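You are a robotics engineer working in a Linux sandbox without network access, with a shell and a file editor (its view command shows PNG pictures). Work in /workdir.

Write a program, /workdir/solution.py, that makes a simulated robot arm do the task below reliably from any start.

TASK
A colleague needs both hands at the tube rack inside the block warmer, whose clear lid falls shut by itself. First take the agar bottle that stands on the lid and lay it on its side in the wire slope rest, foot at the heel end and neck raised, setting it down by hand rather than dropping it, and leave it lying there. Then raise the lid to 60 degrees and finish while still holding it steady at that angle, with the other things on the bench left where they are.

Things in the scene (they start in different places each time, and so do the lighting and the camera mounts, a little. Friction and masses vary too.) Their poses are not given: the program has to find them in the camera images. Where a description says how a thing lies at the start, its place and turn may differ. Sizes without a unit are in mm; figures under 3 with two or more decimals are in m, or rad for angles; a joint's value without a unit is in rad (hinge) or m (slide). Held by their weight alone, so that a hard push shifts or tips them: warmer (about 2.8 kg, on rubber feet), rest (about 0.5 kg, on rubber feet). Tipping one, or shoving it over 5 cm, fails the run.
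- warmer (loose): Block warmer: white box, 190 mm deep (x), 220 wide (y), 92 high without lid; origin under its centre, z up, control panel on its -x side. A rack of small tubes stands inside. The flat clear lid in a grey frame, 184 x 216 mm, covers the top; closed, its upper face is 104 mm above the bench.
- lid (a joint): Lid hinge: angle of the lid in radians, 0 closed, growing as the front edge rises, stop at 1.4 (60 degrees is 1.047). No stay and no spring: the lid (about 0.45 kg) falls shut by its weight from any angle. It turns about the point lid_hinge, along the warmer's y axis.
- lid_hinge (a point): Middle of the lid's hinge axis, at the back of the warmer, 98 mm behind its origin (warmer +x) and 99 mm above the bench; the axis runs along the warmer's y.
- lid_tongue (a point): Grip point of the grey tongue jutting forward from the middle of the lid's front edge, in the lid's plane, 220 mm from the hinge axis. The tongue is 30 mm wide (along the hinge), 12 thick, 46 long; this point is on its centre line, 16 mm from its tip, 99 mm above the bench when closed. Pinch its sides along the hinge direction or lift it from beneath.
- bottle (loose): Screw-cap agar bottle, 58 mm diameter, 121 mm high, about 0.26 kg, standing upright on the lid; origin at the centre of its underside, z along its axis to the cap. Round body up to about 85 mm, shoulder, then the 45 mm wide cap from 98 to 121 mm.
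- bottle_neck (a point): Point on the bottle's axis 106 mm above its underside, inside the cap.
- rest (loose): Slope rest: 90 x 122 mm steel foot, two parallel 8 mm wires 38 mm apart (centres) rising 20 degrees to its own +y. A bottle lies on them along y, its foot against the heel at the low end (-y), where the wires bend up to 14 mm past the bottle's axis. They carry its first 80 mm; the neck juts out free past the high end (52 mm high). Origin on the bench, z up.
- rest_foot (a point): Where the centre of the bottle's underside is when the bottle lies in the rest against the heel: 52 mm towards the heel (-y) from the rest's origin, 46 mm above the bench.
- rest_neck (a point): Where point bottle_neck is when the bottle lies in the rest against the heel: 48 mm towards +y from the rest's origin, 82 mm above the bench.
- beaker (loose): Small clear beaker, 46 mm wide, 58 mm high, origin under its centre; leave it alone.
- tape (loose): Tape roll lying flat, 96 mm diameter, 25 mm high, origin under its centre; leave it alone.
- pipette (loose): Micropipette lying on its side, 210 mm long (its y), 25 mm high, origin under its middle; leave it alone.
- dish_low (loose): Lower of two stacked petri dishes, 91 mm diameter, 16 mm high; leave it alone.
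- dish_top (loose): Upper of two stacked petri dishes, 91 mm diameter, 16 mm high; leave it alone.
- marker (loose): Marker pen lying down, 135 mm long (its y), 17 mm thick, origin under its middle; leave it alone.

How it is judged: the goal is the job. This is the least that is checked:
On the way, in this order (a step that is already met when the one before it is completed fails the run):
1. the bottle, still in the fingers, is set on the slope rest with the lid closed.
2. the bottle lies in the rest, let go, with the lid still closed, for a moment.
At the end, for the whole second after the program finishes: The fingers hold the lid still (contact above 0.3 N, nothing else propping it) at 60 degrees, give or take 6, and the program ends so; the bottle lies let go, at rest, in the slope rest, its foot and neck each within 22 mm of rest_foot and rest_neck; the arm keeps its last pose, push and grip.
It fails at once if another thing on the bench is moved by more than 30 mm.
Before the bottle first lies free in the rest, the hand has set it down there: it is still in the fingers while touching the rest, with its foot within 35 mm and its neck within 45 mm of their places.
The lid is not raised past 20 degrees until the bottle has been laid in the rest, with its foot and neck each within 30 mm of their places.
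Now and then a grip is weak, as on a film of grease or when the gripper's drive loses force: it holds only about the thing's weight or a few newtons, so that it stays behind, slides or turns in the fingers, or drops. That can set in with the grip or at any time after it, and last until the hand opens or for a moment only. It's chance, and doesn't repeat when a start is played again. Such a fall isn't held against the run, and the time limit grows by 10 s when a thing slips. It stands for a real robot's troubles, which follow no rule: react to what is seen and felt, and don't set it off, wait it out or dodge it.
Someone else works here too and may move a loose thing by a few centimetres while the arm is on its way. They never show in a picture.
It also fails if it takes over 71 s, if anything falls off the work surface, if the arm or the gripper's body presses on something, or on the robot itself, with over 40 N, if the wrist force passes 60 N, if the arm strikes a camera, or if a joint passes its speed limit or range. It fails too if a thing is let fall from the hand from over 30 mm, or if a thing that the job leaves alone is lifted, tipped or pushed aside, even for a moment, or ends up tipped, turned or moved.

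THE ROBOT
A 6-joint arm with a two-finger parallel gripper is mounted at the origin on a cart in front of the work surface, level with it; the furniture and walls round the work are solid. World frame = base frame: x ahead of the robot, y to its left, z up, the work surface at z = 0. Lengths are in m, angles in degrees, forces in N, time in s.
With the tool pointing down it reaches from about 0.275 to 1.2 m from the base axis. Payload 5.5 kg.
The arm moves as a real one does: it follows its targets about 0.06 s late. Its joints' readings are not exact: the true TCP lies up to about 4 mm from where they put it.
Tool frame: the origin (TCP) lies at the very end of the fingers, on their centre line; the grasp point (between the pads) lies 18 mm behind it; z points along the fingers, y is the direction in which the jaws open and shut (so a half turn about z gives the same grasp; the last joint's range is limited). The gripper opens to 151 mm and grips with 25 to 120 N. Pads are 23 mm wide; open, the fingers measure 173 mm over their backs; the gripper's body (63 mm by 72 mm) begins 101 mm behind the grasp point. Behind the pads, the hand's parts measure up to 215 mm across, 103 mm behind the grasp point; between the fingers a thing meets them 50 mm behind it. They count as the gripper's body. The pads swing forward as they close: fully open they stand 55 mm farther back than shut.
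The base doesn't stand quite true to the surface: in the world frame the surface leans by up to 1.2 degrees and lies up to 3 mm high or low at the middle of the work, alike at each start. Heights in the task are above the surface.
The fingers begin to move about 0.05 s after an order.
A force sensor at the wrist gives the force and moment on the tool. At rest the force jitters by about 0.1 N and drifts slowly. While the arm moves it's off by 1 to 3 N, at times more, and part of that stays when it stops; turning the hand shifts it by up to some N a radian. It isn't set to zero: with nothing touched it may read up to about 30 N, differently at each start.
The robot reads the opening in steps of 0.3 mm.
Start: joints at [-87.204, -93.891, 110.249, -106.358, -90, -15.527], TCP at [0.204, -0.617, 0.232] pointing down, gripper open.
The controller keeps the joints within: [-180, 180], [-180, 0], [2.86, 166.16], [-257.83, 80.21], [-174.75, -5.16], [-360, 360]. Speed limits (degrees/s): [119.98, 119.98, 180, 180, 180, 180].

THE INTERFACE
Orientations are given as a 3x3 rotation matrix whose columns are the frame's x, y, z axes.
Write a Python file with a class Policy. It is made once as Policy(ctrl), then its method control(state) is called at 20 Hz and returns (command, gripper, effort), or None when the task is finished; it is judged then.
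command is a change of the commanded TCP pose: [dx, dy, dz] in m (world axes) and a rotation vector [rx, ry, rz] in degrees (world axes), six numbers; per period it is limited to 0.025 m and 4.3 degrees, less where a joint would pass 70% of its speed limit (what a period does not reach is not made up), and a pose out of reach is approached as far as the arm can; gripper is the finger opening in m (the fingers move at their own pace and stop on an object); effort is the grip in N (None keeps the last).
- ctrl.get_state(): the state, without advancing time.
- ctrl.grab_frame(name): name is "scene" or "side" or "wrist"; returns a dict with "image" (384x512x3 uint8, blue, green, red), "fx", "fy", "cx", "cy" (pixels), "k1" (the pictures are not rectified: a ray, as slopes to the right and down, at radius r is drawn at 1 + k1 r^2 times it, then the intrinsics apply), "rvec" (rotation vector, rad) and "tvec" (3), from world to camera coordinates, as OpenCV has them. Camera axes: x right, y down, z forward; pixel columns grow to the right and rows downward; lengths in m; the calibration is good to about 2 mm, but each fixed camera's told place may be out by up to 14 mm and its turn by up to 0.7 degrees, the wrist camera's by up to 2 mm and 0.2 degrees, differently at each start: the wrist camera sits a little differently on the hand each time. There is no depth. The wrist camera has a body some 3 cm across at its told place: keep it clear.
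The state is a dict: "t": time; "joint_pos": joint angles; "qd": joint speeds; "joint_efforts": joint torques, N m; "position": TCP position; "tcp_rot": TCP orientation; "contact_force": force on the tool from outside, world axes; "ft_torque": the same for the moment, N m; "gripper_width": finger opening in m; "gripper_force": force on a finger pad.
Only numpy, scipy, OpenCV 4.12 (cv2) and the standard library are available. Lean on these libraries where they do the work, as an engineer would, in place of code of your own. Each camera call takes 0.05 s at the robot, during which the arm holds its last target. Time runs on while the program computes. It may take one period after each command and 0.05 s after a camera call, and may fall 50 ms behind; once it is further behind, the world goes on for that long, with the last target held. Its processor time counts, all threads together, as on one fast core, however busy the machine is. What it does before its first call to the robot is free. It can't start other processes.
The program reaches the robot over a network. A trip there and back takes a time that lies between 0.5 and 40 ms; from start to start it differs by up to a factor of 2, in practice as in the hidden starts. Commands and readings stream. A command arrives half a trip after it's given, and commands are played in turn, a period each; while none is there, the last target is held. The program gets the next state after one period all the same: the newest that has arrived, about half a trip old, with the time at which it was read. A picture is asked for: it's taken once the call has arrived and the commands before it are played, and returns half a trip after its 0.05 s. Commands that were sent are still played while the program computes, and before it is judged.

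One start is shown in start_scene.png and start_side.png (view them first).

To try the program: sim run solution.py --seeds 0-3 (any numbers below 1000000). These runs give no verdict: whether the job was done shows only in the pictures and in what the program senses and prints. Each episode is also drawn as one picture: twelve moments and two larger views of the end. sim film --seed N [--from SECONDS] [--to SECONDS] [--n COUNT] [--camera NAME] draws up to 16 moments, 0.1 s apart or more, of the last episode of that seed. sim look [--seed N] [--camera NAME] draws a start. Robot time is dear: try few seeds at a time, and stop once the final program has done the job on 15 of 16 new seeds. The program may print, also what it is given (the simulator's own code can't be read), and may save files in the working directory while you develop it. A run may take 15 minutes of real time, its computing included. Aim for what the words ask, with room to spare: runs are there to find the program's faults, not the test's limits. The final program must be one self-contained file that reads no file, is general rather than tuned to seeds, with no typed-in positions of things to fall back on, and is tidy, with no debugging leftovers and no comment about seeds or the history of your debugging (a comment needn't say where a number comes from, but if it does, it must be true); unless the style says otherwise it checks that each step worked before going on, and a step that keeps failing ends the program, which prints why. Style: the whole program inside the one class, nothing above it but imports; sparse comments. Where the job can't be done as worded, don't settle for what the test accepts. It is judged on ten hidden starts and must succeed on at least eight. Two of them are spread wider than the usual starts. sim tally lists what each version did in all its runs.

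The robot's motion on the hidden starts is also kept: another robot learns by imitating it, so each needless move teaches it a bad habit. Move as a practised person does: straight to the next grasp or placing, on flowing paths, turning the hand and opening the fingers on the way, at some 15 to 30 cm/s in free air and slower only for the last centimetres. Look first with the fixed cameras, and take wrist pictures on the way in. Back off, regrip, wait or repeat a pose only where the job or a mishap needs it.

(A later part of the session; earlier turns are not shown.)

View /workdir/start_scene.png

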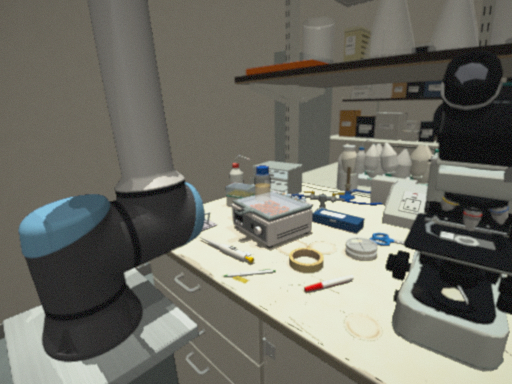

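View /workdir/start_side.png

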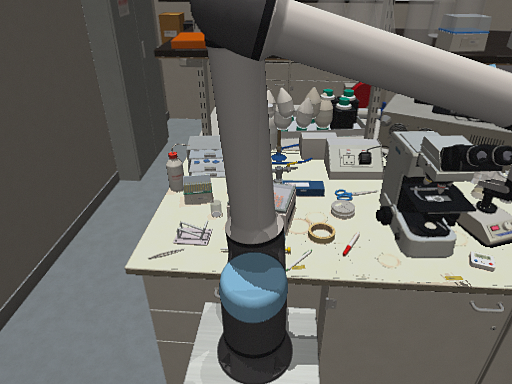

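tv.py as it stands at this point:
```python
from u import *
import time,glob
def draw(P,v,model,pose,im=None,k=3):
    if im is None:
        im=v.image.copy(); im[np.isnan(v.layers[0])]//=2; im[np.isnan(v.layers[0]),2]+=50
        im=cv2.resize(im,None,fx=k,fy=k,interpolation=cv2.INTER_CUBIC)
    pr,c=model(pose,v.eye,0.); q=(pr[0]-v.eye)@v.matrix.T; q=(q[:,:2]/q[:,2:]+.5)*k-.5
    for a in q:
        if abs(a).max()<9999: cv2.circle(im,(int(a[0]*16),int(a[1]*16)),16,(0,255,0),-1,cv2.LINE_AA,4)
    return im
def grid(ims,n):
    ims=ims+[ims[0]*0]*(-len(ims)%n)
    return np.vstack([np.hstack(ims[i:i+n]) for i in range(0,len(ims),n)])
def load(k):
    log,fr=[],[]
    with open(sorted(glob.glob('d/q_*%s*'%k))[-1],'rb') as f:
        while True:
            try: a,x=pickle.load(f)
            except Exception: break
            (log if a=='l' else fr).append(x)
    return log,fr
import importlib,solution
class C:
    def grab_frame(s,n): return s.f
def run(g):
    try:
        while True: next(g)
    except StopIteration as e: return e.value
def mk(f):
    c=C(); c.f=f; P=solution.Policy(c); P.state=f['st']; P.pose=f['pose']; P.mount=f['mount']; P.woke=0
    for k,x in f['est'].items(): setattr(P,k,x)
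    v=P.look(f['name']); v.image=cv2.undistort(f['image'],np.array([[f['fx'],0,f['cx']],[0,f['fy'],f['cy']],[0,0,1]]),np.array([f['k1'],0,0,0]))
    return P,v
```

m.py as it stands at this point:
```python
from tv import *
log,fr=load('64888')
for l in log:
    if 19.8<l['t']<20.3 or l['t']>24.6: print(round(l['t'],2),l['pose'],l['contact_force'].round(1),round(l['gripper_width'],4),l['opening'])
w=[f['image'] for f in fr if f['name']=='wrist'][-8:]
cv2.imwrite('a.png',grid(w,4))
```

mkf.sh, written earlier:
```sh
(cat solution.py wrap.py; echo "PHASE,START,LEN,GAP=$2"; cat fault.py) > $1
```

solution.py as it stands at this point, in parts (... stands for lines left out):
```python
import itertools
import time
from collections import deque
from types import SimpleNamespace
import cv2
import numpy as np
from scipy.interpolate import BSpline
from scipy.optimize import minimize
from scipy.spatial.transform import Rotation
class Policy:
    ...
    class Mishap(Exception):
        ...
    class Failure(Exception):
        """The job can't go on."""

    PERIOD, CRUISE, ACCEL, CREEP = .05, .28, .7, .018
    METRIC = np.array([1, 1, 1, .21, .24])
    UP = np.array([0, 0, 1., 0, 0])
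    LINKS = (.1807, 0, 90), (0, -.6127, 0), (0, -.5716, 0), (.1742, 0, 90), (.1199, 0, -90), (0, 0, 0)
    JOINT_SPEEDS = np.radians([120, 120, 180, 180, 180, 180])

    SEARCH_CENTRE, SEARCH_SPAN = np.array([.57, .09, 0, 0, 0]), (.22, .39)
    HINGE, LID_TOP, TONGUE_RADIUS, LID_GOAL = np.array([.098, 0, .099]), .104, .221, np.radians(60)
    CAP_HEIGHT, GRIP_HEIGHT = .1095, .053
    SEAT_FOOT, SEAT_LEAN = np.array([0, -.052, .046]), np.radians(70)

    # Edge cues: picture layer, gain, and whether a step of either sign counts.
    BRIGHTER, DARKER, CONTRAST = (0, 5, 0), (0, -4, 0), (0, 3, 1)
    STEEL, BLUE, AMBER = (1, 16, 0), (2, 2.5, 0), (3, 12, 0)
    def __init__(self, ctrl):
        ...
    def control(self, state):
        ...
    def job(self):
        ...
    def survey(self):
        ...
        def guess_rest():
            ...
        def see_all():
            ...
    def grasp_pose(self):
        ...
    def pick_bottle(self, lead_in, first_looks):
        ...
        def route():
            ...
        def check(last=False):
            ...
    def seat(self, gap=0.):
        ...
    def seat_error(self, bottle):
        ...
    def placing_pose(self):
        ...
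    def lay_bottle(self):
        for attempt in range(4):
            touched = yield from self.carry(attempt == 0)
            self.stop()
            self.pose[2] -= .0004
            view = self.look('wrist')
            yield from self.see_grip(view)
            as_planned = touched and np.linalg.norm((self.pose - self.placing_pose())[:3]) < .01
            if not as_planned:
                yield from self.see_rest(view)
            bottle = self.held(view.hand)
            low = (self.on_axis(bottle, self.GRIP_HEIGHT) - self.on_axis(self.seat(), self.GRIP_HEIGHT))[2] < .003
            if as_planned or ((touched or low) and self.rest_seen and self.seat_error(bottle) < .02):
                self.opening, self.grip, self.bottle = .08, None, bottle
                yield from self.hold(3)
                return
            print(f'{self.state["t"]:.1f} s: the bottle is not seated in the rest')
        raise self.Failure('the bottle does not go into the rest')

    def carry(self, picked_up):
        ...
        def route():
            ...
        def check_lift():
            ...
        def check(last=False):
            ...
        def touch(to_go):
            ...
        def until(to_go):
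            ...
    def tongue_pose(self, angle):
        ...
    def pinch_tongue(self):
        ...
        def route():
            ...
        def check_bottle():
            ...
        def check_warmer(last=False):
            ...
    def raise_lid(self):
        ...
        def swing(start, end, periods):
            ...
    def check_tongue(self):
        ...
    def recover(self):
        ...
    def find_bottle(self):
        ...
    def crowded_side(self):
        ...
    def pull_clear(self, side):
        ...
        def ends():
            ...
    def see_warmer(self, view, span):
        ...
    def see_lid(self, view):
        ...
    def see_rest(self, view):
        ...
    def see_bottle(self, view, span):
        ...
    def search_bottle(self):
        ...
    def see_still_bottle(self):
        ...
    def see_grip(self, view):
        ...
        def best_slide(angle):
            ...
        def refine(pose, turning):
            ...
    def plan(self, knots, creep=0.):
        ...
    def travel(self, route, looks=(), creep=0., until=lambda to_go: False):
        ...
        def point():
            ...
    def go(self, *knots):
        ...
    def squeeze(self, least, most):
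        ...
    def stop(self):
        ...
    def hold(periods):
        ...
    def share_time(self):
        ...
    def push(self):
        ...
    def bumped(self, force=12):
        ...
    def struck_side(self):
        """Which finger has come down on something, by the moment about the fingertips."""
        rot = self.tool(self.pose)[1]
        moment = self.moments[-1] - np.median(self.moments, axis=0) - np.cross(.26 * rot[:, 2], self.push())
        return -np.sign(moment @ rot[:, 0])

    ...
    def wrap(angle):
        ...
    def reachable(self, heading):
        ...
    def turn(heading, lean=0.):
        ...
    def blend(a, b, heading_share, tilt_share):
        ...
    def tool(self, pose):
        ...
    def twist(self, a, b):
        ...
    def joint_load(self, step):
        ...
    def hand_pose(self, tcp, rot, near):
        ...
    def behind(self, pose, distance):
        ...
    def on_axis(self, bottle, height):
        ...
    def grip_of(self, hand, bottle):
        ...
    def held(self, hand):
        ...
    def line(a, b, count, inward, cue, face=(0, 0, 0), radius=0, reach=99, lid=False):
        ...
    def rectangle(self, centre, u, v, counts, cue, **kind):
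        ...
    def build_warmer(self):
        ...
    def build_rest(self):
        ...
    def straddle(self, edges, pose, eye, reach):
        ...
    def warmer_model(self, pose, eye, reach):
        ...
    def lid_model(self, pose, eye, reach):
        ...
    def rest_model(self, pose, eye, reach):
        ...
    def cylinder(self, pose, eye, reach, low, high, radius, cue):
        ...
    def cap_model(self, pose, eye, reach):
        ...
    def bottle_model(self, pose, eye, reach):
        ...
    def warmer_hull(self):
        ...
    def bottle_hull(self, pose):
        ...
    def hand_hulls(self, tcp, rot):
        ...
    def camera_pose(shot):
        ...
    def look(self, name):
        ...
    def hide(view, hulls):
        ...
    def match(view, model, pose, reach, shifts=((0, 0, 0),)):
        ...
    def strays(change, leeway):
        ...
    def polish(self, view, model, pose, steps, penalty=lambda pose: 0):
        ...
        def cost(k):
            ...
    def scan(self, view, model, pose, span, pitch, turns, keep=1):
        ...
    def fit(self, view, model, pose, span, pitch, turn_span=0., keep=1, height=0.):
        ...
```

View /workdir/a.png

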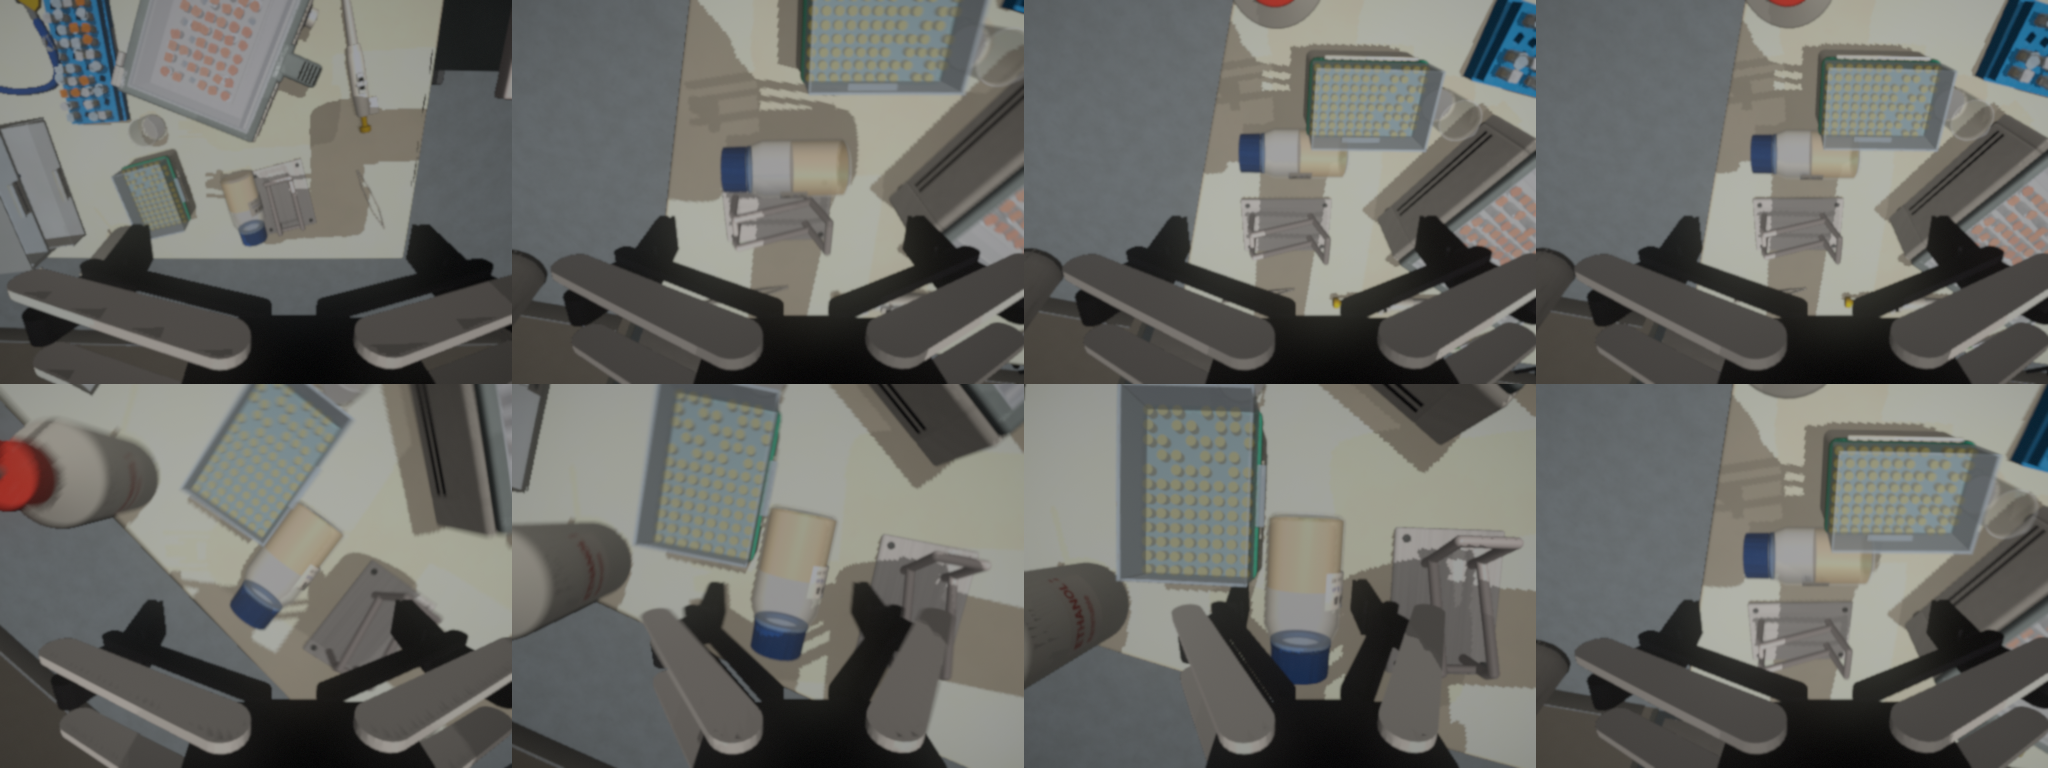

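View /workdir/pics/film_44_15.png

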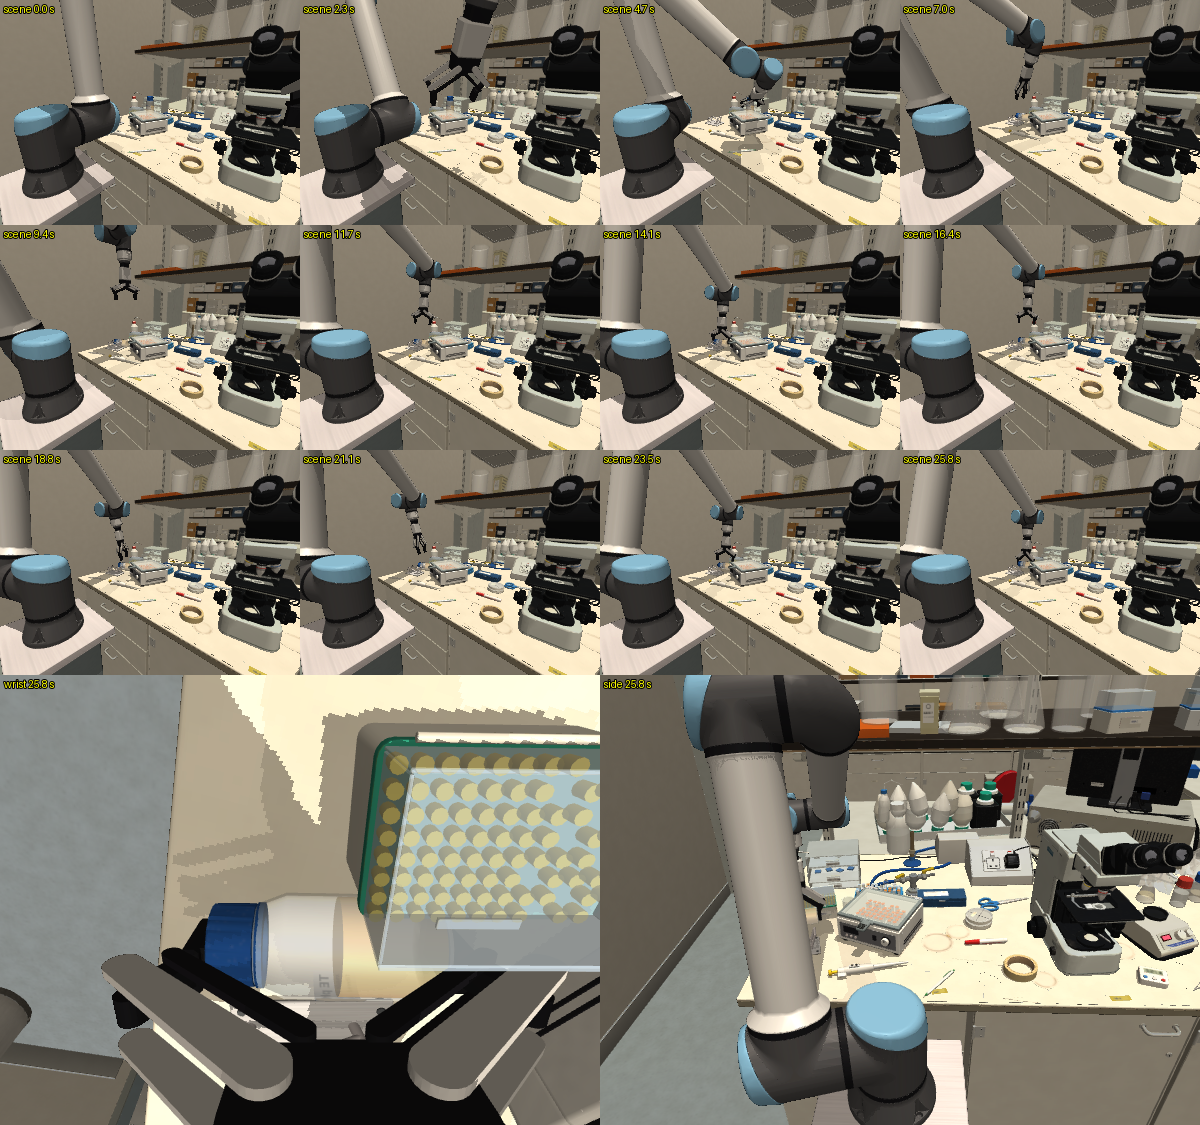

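```bash
cd /workdir; cat > m.py <<'E'
from tv import *
for k,ts,truth in (('64888',(20.07,),-1),('21217',(13.48,16.42,19.42,22.9,25.82),1),('24530',(11.99,),-1)):
    log,fr=load(k)
    for t in ts:
        L=[l for l in log if l['t']<t][-12:]; m=np.array([l['ft_torque'] for l in L]); F=np.array([l['contact_force'] for l in L]); R=L[-1]['tcp_rot']
        print(k,truth,'M',(m[-1]-np.median(m,0))@R,'F',(F[-1]-np.median(F,0))@R)
log,fr=load('36002')
for t in (8.75,12.95,13.0,13.05):
    L=[l for l in log if l['t']<t][-12:]; m=np.array([l['ft_torque'] for l in L]); F=np.array([l['contact_force'] for l in L]); R=L[-1]['tcp_rot']
    print('centre M',(m[-1]-np.median(m,0))@R,'F',(F[-1]-np.median(F,0))@R)
E
python3 m.py; sed -n 284,470p solution.py
```

```text
64888 -1 M [-1.1626 -0.0652  0.0355] F [ -0.4214   4.3566 -12.2162]
21217 1 M [-0.6728  0.3935 -0.0532] F [ 1.1837  0.9804 -7.4572]
21217 1 M [-0.2935 -0.9935  0.1234] F [-2.7226 -0.3535 -6.5519]
21217 1 M [-0.3769  0.9102 -0.1185] F [ 2.4018 -0.0398 -7.5545]
21217 1 M [-0.4339  0.4388 -0.0634] F [ 1.1206  0.4179 -6.5066]
21217 1 M [-0.0303 -0.9783  0.0915] F [-2.4748 -0.8364 -6.297 ]
24530 -1 M [-5.8397  2.6139  0.1969] F [  9.5344  26.829  -81.5446]
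centre M [ 0.794   1.1432 -0.022 ] F [ 2.7023 -2.031  -4.8043]
centre M [0.0499 1.9945 0.2544] F [  5.3711   0.2835 -13.6907]
centre M [0.2966 1.7739 0.2505] F [  4.5683  -0.3595 -11.8329]
centre M [1.0937 1.4649 0.2536] F [ 3.9832 -2.3022 -7.6527]
                angle = start + (end - start) * u * u * (3 - 2 * u)
                # Yield to strain along the lid and along its hinge.
                axes = self.turn(self.warmer[3], angle)[:, :2]
                strain = (self.forces[-1] - free) @ axes
                give[:3] += axes @ np.clip(3e-5 * (strain - np.clip(strain, -9, 9)), -.0005, .0005)
                self.pose = self.tongue_pose(angle) + give
                yield
                self.check_tongue()
            yield from self.hold(3)

        hand, aim = 0, self.LID_GOAL
        for attempt in range(3):
            yield from swing(hand, aim, 8 if attempt else 36)
            lid, score = yield from self.see_lid(self.look('wrist'))
            self.check_tongue()
            if score > .13 and abs(lid - self.LID_GOAL) < np.radians(2):
                return
            hand, aim = aim, aim + (self.LID_GOAL - lid) * (score > .13)
        yield from swing(hand, hand - self.LID_GOAL + .02, 36)
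        raise self.Mishap('the lid was not seen to stay at its angle')

    def check_tongue(self):
        if self.state['gripper_width'] < .022:
            raise self.Mishap('the tongue slipped out of the fingers')

    def recover(self):
        """Opens the hand and gets ready to take the tongue or the bottle again."""
        self.stop()
        self.opening, self.grip = max(self.opening, .072), None
        yield from self.hold(6)
        self.stop()
        self.sent = self.pose.copy()
        if self.laid:
            if self.pose[2] < self.tongue_pose(0)[2] + .06:
                yield from self.go(self.behind(self.pose, .09))
            return
        seen = yield from self.see_bottle(self.look('wrist'), .03)
        offset = np.linalg.norm((self.grasp_pose() - self.pose) * self.METRIC)
        if not seen or offset > .1:
            yield from self.find_bottle()
        elif self.bottle[4] or offset > .05:
            yield from self.go(self.behind(self.pose, .11))
        side, self.blocked = self.crowded_side() or self.blocked, 0
        if side and self.bottle[2] < .05:
            yield from self.pull_clear(side)

    def find_bottle(self):
        middle = (self.warmer + self.rest)[:2] / 2
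        for spot in (self.pose[:2] + (0, -.08), middle + (-.05, -.14), middle + (-.05, .12), middle + (-.08, -.3)):
            self.opening = max(self.opening, .15 * (self.pose[2] > .17))
            yield from self.go(self.behind(self.pose, .08), np.r_[spot, .33, np.pi / 2, 0])
            if (yield from self.search_bottle()):
                self.opening = .1
                return
        raise self.Failure('the bottle is not to be found')

    def crowded_side(self):
        """The side of the fallen bottle, along the jaws, where the warmer or the rest leaves no room."""
        grasp = self.grasp_pose()
        for side, (thing, half, room) in itertools.product((-1, 1), ((self.warmer, (.115, .125), .07), (self.rest, (.025, .07), .06))):
            finger = grasp[:3] + np.outer((.035, room), side * self.tool(grasp)[1][:, 1])
            if (np.abs((finger - thing[:3]) @ self.turn(thing[3]))[:, :2] < half).all(1).any():
                return side
        return 0

    def pull_clear(self, side):
        """Takes the fallen bottle by its two ends and puts it down away from the given side."""
        def ends():
            middle = self.on_axis(self.bottle, .0605) + (0, 0, .006)
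            # Open this wide, the pads stand 28 mm short of the grasp point.
            return self.behind(np.r_[middle, self.reachable(self.bottle[3] + side * np.pi / 2), .2], -.028)

        self.opening = .14
        route = lambda: [self.behind(ends(), .19), self.behind(ends(), .07), ends()]
        looks = [(.13, lambda: self.see_bottle(self.look('wrist'), .04))]
        bumped = yield from self.travel(route, looks, .025, lambda to_go: self.bumped(5 if to_go < .035 else 12))
        self.stop()
        if not bumped and (yield from self.squeeze(.112, .13)):
            away = np.r_[-.06 * self.turn(self.pose[3])[:, 0], 0, 0]
            lifted, down = self.pose + .015 * self.UP, self.pose + away - .003 * self.UP
            yield from self.travel(lambda: [lifted, lifted + away, down], creep=.008,
                                   until=lambda to_go: self.bumped(3.5 if to_go < .01 else 8))
            self.stop()
            self.bottle = self.bottle + away
        self.opening = .14
        yield from self.hold(5)
        yield from self.go(self.behind(self.pose, .19))
        if not (yield from self.see_still_bottle()):
            yield from self.find_bottle()
        if self.bottle[4] and self.crowded_side():
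            raise self.Failure('the fallen bottle lies where the fingers have no room')

    # ---- Looking at things ----

    def see_warmer(self, view, span):
        pose, score = yield from self.fit(view, self.warmer_model, self.warmer, span, .009, .2, height=.004)
        if score > .22:
            self.warmer = pose
        return score > .22

    def see_lid(self, view):
        trials = [np.r_[self.warmer[:4], angle] for angle in np.radians(np.arange(48, 69, .5))]
        best = max(trials, key=lambda pose: self.match(view, self.lid_model, pose, .002)[0])
        yield from self.share_time()
        pose, score = self.polish(view, self.lid_model, best, [(0, 0, 0, 0, .008)])
        return pose[4], score

    def see_rest(self, view):
        self.hide(view, [self.warmer_hull(), self.bottle_hull(self.held(view.hand) if self.grip is not None else self.bottle)])
        pose, score = yield from self.fit(view, self.rest_model, self.rest, .05, .008, .25, 2, .002)
        if score < .25 and not self.rest_seen:
            other = yield from self.fit(view, self.rest_model, self.SEARCH_CENTRE, self.SEARCH_SPAN, .012, .8, 6)
            if other[1] > score + .05:
                pose, score = other
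        if score > .2:
            self.rest, self.rest_seen = pose, self.rest_seen or score > .25

    def see_bottle(self, view, span):
        pose, score = yield from self.fit(view, self.bottle_model, self.bottle, span, .006, .3 * (self.bottle[4] > 0), 2, .002)
        if score > .25:
            self.bottle = pose
        return score > .25

    def search_bottle(self):
        """Looks for the bottle standing or lying on the bench, the lid or the rest."""
        bench, flat = self.SEARCH_CENTRE, np.array([0, 0, .029, 0, np.pi / 2])
        lid = np.r_[self.warmer[:3], 0, 0] + self.LID_TOP * self.UP
        cases = [(lid + self.CAP_HEIGHT * self.UP, .12), (lid + flat, .16), (self.seat(), .11),
                 (bench + self.CAP_HEIGHT * self.UP, (.3, .39)), (bench + flat, (.3, .39))]
        view, found = self.look('wrist'), []
        for pose, span in cases:
            found.append((yield from self.fit(view, self.bottle_model, pose, span, .012, np.pi * (pose[4] > 0), 4, .004)))
        self.bottle, score = max(found, key=lambda f: f[1])
        return score > .32 and (yield from self.see_still_bottle())

    def see_still_bottle(self):
        for _ in range(10):
            before = self.bottle
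            if not (yield from self.see_bottle(self.look('wrist'), .08)):
                return False
            if np.linalg.norm((self.bottle - before)[:2]) < .003:
                return True
            yield from self.hold(5)
        return False

    def see_grip(self, view):
        """Measures how the bottle has slid or turned between the pads."""
        yield from self.share_time()
        guess, frame = self.held(view.hand), self.turn(view.hand[3])
        slides = np.stack(np.meshgrid(np.arange(-5, 6) * .004, [0], np.arange(-24, 12) * .0025), -1).reshape(-1, 3)

        def best_slide(angle):
            cap = view.hand[:3] + frame @ self.turn(0, angle) @ frame.T @ (guess - view.hand)[:3]
            pose = np.r_[cap, guess[3], guess[4] + angle]
            shifts = slides @ self.turn(*pose[3:]).T
            scores = self.match(view, self.bottle_model, pose, .002, shifts) - np.linalg.norm(slides, axis=1)
            return pose + np.r_[shifts[scores.argmax()], 0, 0], scores.max()

        def refine(pose, turning):
            out, across, along = self.turn(*pose[3:]).T
            steps = [np.r_[d, 0, 0] for d in (.001 * along, .002 * out, .001 * across)] + [np.r_[.003 * out, 0, .05]] * turning
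            return self.polish(view, self.bottle_model, pose, steps, lambda p: self.strays((p - pose)[:3], .004))

        straight, straight_score = best_slide(0)
        turned, turned_score = max((best_slide(k * .13) for k in range(-6, 7) if k), key=lambda t: t[1])
        yield from self.share_time()
        pose, score = refine(straight, False)
        if turned_score > straight_score + .04:
            yield from self.share_time()
            turned, turned_score = refine(turned, True)
            if turned_score > score + .07:
                pose, score = turned, turned_score
        if score > .18:
            self.grip = self.grip_of(view.hand, pose)

    # ---- Moving ----

    def plan(self, knots, creep=0.):
        """A rounded path by the knots, with the distance left and the speed limit at each point."""
        degree = min(2, len(knots) - 1)
        breaks = np.r_[[0] * degree, np.linspace(0, 1, len(knots) - degree + 1), [1] * degree]
        path = BSpline(breaks, np.array(knots), degree)(np.linspace(0, 1, 300))
        moves = np.diff(path, axis=0) * self.METRIC
        lengths = np.linalg.norm(moves, axis=1) + 1e-9
        left = np.r_[np.cumsum(lengths[::-1])[::-1], 0]
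        bend = np.linalg.norm(np.diff(moves / lengths[:, None], axis=0), axis=1) / lengths[1:]
        limit = np.minimum(self.CRUISE, np.r_[1, np.sqrt(1.5 * self.ACCEL / (bend + 1e-6)), self.CREEP])
```

```bash
cd /workdir; python3 - <<'E'
exec(open('ed.py').read())
rep("np.cross(.26 * rot[:, 2]","np.cross(self.SENSOR_LEVER * rot[:, 2]")
rep("    JOINT_SPEEDS = np.radians([120, 120, 180, 180, 180, 180])\n","    JOINT_SPEEDS, SENSOR_LEVER = np.radians([120, 120, 180, 180, 180, 180]), .375\n")
between("    def crowded_side(self):","    def pull_clear",'''    def crowded_side(self, shift=0.):
        """The side of the fallen bottle, along the jaws, where the warmer or the rest leaves no room."""
        grasp = self.grasp_pose()
        across = self.tool(grasp)[1][:, 1]
        for thing, half, room in ((self.warmer, (.115, .125), .07), (self.rest, (.025, .07), .06)):
            for side in (-1, 1):
                finger = grasp[:3] + np.outer(side * np.array([.035, room]) + shift, across)
                if (np.abs((finger - thing[:3]) @ self.turn(thing[3]))[:, :2] < half).all(1).any():
                    return side
        return 0

''')
rep("(0, 0, .006)\n","(0, 0, .009)\n")
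between("            away = np.r_[-.06","        self.opening = .14\n        yield from self.hold(5)","""            distance = next((d for d in np.arange(.028, .06, .004) if not self.crowded_side(-side * (d - .008))), .06)
            away = np.r_[-distance * self.turn(self.pose[3])[:, 0], 0, 0]
            lifted, down = self.pose + .008 * self.UP, self.pose + away - .002 * self.UP
            yield from self.go(lifted)
            yield from self.hold(6)
            yield from self.travel(lambda: [lifted + away, down], creep=distance, until=lambda _: self.bumped(4))
            self.stop()
            self.bottle = self.bottle + away
""")
rep("self.opening, self.grip, self.bottle = .08, None, bottle","self.opening, self.grip, self.bottle = .075, None, bottle")
done()
E
sh mkf.sh f1.py "'bottle',18,6,.008"; sh mkf.sh f2.py "'bottle',12,6,.008"
(sim run f1.py --seeds 15; sim run f2.py --seeds 18) | cut -c1-170 | grep -v -- '->  *\[' | awk '/FAULT|^seed/{p=1} /d\/q_/{print;p=0} p'
cat solution.py wrap.py > dev.py; sim run dev.py --seeds 20-27 > o1.txt; cut -c1-190 o1.txt | grep -E '^seed.*s|peaks|d/q_|touch|seat err|lid |s: |Stopped|W \[|slow' | grep -v 'warmer_model W'
```

```text
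seed 15: ran (19.84 s)
  peaks (forces smoothed over 0.04 s; joint_speed as a share of its limit): {'wrist_N': 12.45, 'joint_speed': 0.35}
  printed:
    d/q_20903_12974.pkl
    6.12 FAULT
    6.62 grip [-0.0462  0.     -0.0326  0.9599] -0.03 w 0.0418 f 0
    6.67 rest_model  [0.4891 0.338  0.0014 0.2538 0.    ] 0.30
    6.7 s: the bottle slipped out of the fingers
    7.13 bottle_model  [0.5762 0.0397 0.2153 0.     0.    ] -0.00
    8.39 bottle_model  [0.5861 0.1158 0.2161 0.     0.    ] 0.24
    8.69 bottle_model  [ 0.4875  0.2452  0.1358 -2.9224  1.5708] 0.21
    8.89 bottle_model  [0.5433 0.3597 0.0806 1.8865 1.2217] 0.37
    8.94 bottle_model W [0.7372 0.1089 0.1107 0.     0.    ] 0.19
    9.59 bottle_model W [0.5453 0.3827 0.0284 1.8308 1.5708] 0.52
    9.75 bottle_model  [0.5455 0.3832 0.0283 1.8329 1.5708] 0.52
    11.82 bottle_model  [0.5425 0.3814 0.0272 1.8463 1.5708] 0.49
    18.12 bottle_model  [0.5404 0.38   0.0272 1.8584 1.5708] 0.54
    18.53 bottle_model  [0.5412 0.3803 0.0272 1.856  1.5708] 0.55
    Stopped: the fallen bottle lies where the fingers have no room
    slow [(0.0, 147), (9.6, 94)]
seed 15 drawn, picture: /workdir/pics/film_47_15.png
1 run
seed 18: stopped at 12.50 s: the force at the wrist passed 60 N (12.5 s)
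  peaks (forces smoothed over 0.04 s; joint_speed as a share of its limit): {'wrist_N': 60.3, 'joint_speed': 0.49}; upsets: ['rest was moved 35 mm at 6.2 s']
  printed:
    d/q_20993_63116.pkl
    5.66 FAULT
    6.3 s: the bottle slipped out of the fingers
    6.57 bottle_model  [0.5733 0.0977 0.2168 0.     0.    ] 0.14
    7.93 bottle_model  [0.5768 0.1003 0.2198 0.     0.    ] 0.19
    8.29 bottle_model  [0.7163 0.0498 0.1356 2.6139 1.5708] 0.36
    8.49 bottle_model  [0.6594 0.4049 0.0832 1.8769 1.2217] 0.34
    8.54 bottle_model W [0.8813 0.0319 0.1088 0.     0.    ] 0.30
    9.09 bottle_model W [0.7578 0.0362 0.0261 2.8271 1.5708] 0.40
    9.20 bottle_model  [0.778  0.0364 0.0248 2.7057 1.5708] 0.43
    9.62 bottle_model  [0.7785 0.0363 0.0237 2.7079 1.5708] 0.43
    11.38 bottle_model  [0.7753 0.0327 0.0235 3.1588 1.5708] 0.30
    12.23 bottle_model  [0.7745 0.09   0.0235 3.2749 1.5708] 0.29
    12.5 s: bumped into something on the way to the bottle
seed 18 drawn, picture: /workdir/pics/film_48_18.png
1 run
seed 20: ran (16.66 s)
  peaks (forces smoothed over 0.04 s; joint_speed as a share of its limit): {'wrist_N': 12.28, 'joint_speed': 0.52}; upsets: ['rest was moved 26 mm at 6.2 s']
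    d/q_21057_48413.pkl
    0.86 rest_model W [ 0.479   0.3621  0.     -0.3088  0.    ] 0.41
    9.09 touch True [-0.0001 -0.0001 -0.0073]
    9.94    -> [0.4668 0.4249 0.0853 1.2453 1.2217] seat err 0.0021
    15.36 lid 59.8 0.31 w 0.028623 f 29.1
    slow [(0.0, 140)]
seed 21: ran (15.91 s)
  peaks (forces smoothed over 0.04 s; joint_speed as a share of its limit): {'wrist_N': 14.69, 'joint_speed': 0.5}
    d/q_21057_24838.pkl
    0.92 rest_model W [ 0.5189  0.3109  0.     -0.0279  0.    ] 0.41
    8.39 touch True [0.0002 0.0002 0.004 ]
    9.21    -> [0.5564 0.3739 0.0837 1.5237 1.2217] seat err 0.0021
    14.60 lid 59.7 0.32 w 0.028952 f 29.4
    slow [(0.0, 144)]
seed 22: ran (15.91 s)
  peaks (forces smoothed over 0.04 s; joint_speed as a share of its limit): {'wrist_N': 11.25, 'joint_speed': 0.48}
    d/q_21058_61785.pkl
    0.76 rest_model W [ 0.5234  0.3394  0.     -0.0572  0.    ] 0.36
    8.19 touch True [-0.      0.0001  0.0034]
    9.05    -> [0.5273 0.3917 0.0837 1.5274 1.2217] seat err 0.0016
    14.61 lid 59.3 0.30 w 0.028623 f 28.9
    slow [(0.0, 112)]
seed 23: ran (16.21 s)
  peaks (forces smoothed over 0.04 s; joint_speed as a share of its limit): {'wrist_N': 13.57, 'joint_speed': 0.42}; upsets: ['rest was moved 27 mm at 6.2 s']
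    d/q_21058_11055.pkl
    0.81 rest_model W [ 0.5284  0.3203  0.     -0.2998  0.    ] 0.41
    8.49 touch True [0.0001 0.0002 0.0047]
    9.30    -> [0.5816 0.3882 0.0856 1.2708 1.2217] seat err 0.0024
    14.91 lid 60.2 0.37 w 0.028952 f 29.5
    slow [(0.0, 109)]
seed 24: ran (16.07 s)
  peaks (forces smoothed over 0.04 s; joint_speed as a share of its limit): {'wrist_N': 16.48, 'joint_speed': 0.38}; upsets: ['rest was moved 35 mm at 6.1 s']
    d/q_21110_14492.pkl
    0.92 rest_model W [0.4657 0.3661 0.     0.4453 0.    ] 0.32
    3.52 rest_model W [0.469  0.3728 0.     0.1348 0.    ] 0.18
    8.46 touch True [-0.0001  0.0003  0.0055]
    9.28    -> [0.41   0.402  0.0847 2.0111 1.2217] seat err 0.0014
    14.77 lid 60.0 0.29 w 0.028952 f 29.7
    slow [(0.0, 81), (3.2, 75), (3.7, 78)]
seed 25: ran (15.47 s)
  peaks (forces smoothed over 0.04 s; joint_speed as a share of its limit): {'wrist_N': 14.98, 'joint_speed': 0.41}
    d/q_21116_64318.pkl
    0.92 rest_model W [0.3746 0.0828 0.     0.1434 0.    ] 0.18
    3.23 rest_model W [ 0.5673  0.1429  0.     -0.0362  0.    ] 0.33
    8.10 touch True [-0.0001  0.0002  0.0035]
    8.93    -> [0.5695 0.191  0.0838 1.5309 1.2217] seat err 0.0017
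    14.16 lid 60.1 0.30 w 0.028952 f 29.3
    slow [(0.0, 109)]
seed 26: ran (15.96 s)
  peaks (forces smoothed over 0.04 s; joint_speed as a share of its limit): {'wrist_N': 12.04, 'joint_speed': 0.45}
    d/q_21117_29627.pkl
    0.97 rest_model W [0.5423 0.2299 0.     0.0619 0.    ] 0.37
    8.45 touch True [0.0002 0.0002 0.004 ]
    9.27    -> [0.542  0.2796 0.0842 1.6144 1.2217] seat err 0.0032
    14.65 lid 60.3 0.36 w 0.028952 f 29.1
    slow [(0.0, 121), (2.9, 78), (6.6, 77)]
seed 27: ran (16.05 s)
  peaks (forces smoothed over 0.04 s; joint_speed as a share of its limit): {'wrist_N': 15.77, 'joint_speed': 0.44}; upsets: ['rest was moved 32 mm at 6.1 s']
    d/q_21123_36782.pkl
    0.92 rest_model W [0.46   0.3411 0.     0.1324 0.    ] 0.43
    8.39 touch True [-0.0002  0.0003  0.0056]
    9.21    -> [0.4352 0.4148 0.0846 1.7039 1.2217] seat err 0.0025
    14.74 lid 59.8 0.29 w 0.028952 f 29.5
    slow [(0.0, 165)]
seed 20 drawn, picture: /workdir/pics/film_56_20.png
seed 21 drawn, picture: /workdir/pics/film_56_21.png
seed 22 drawn, picture: /workdir/pics/film_56_22.png
seed 23 drawn, picture: /workdir/pics/film_56_23.png
seed 24 drawn, picture: /workdir/pics/film_56_24.png
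seed 25 drawn, picture: /workdir/pics/film_56_25.png
seed 26 drawn, picture: /workdir/pics/film_56_26.png
seed 27 drawn, picture: /workdir/pics/film_56_27.png
```

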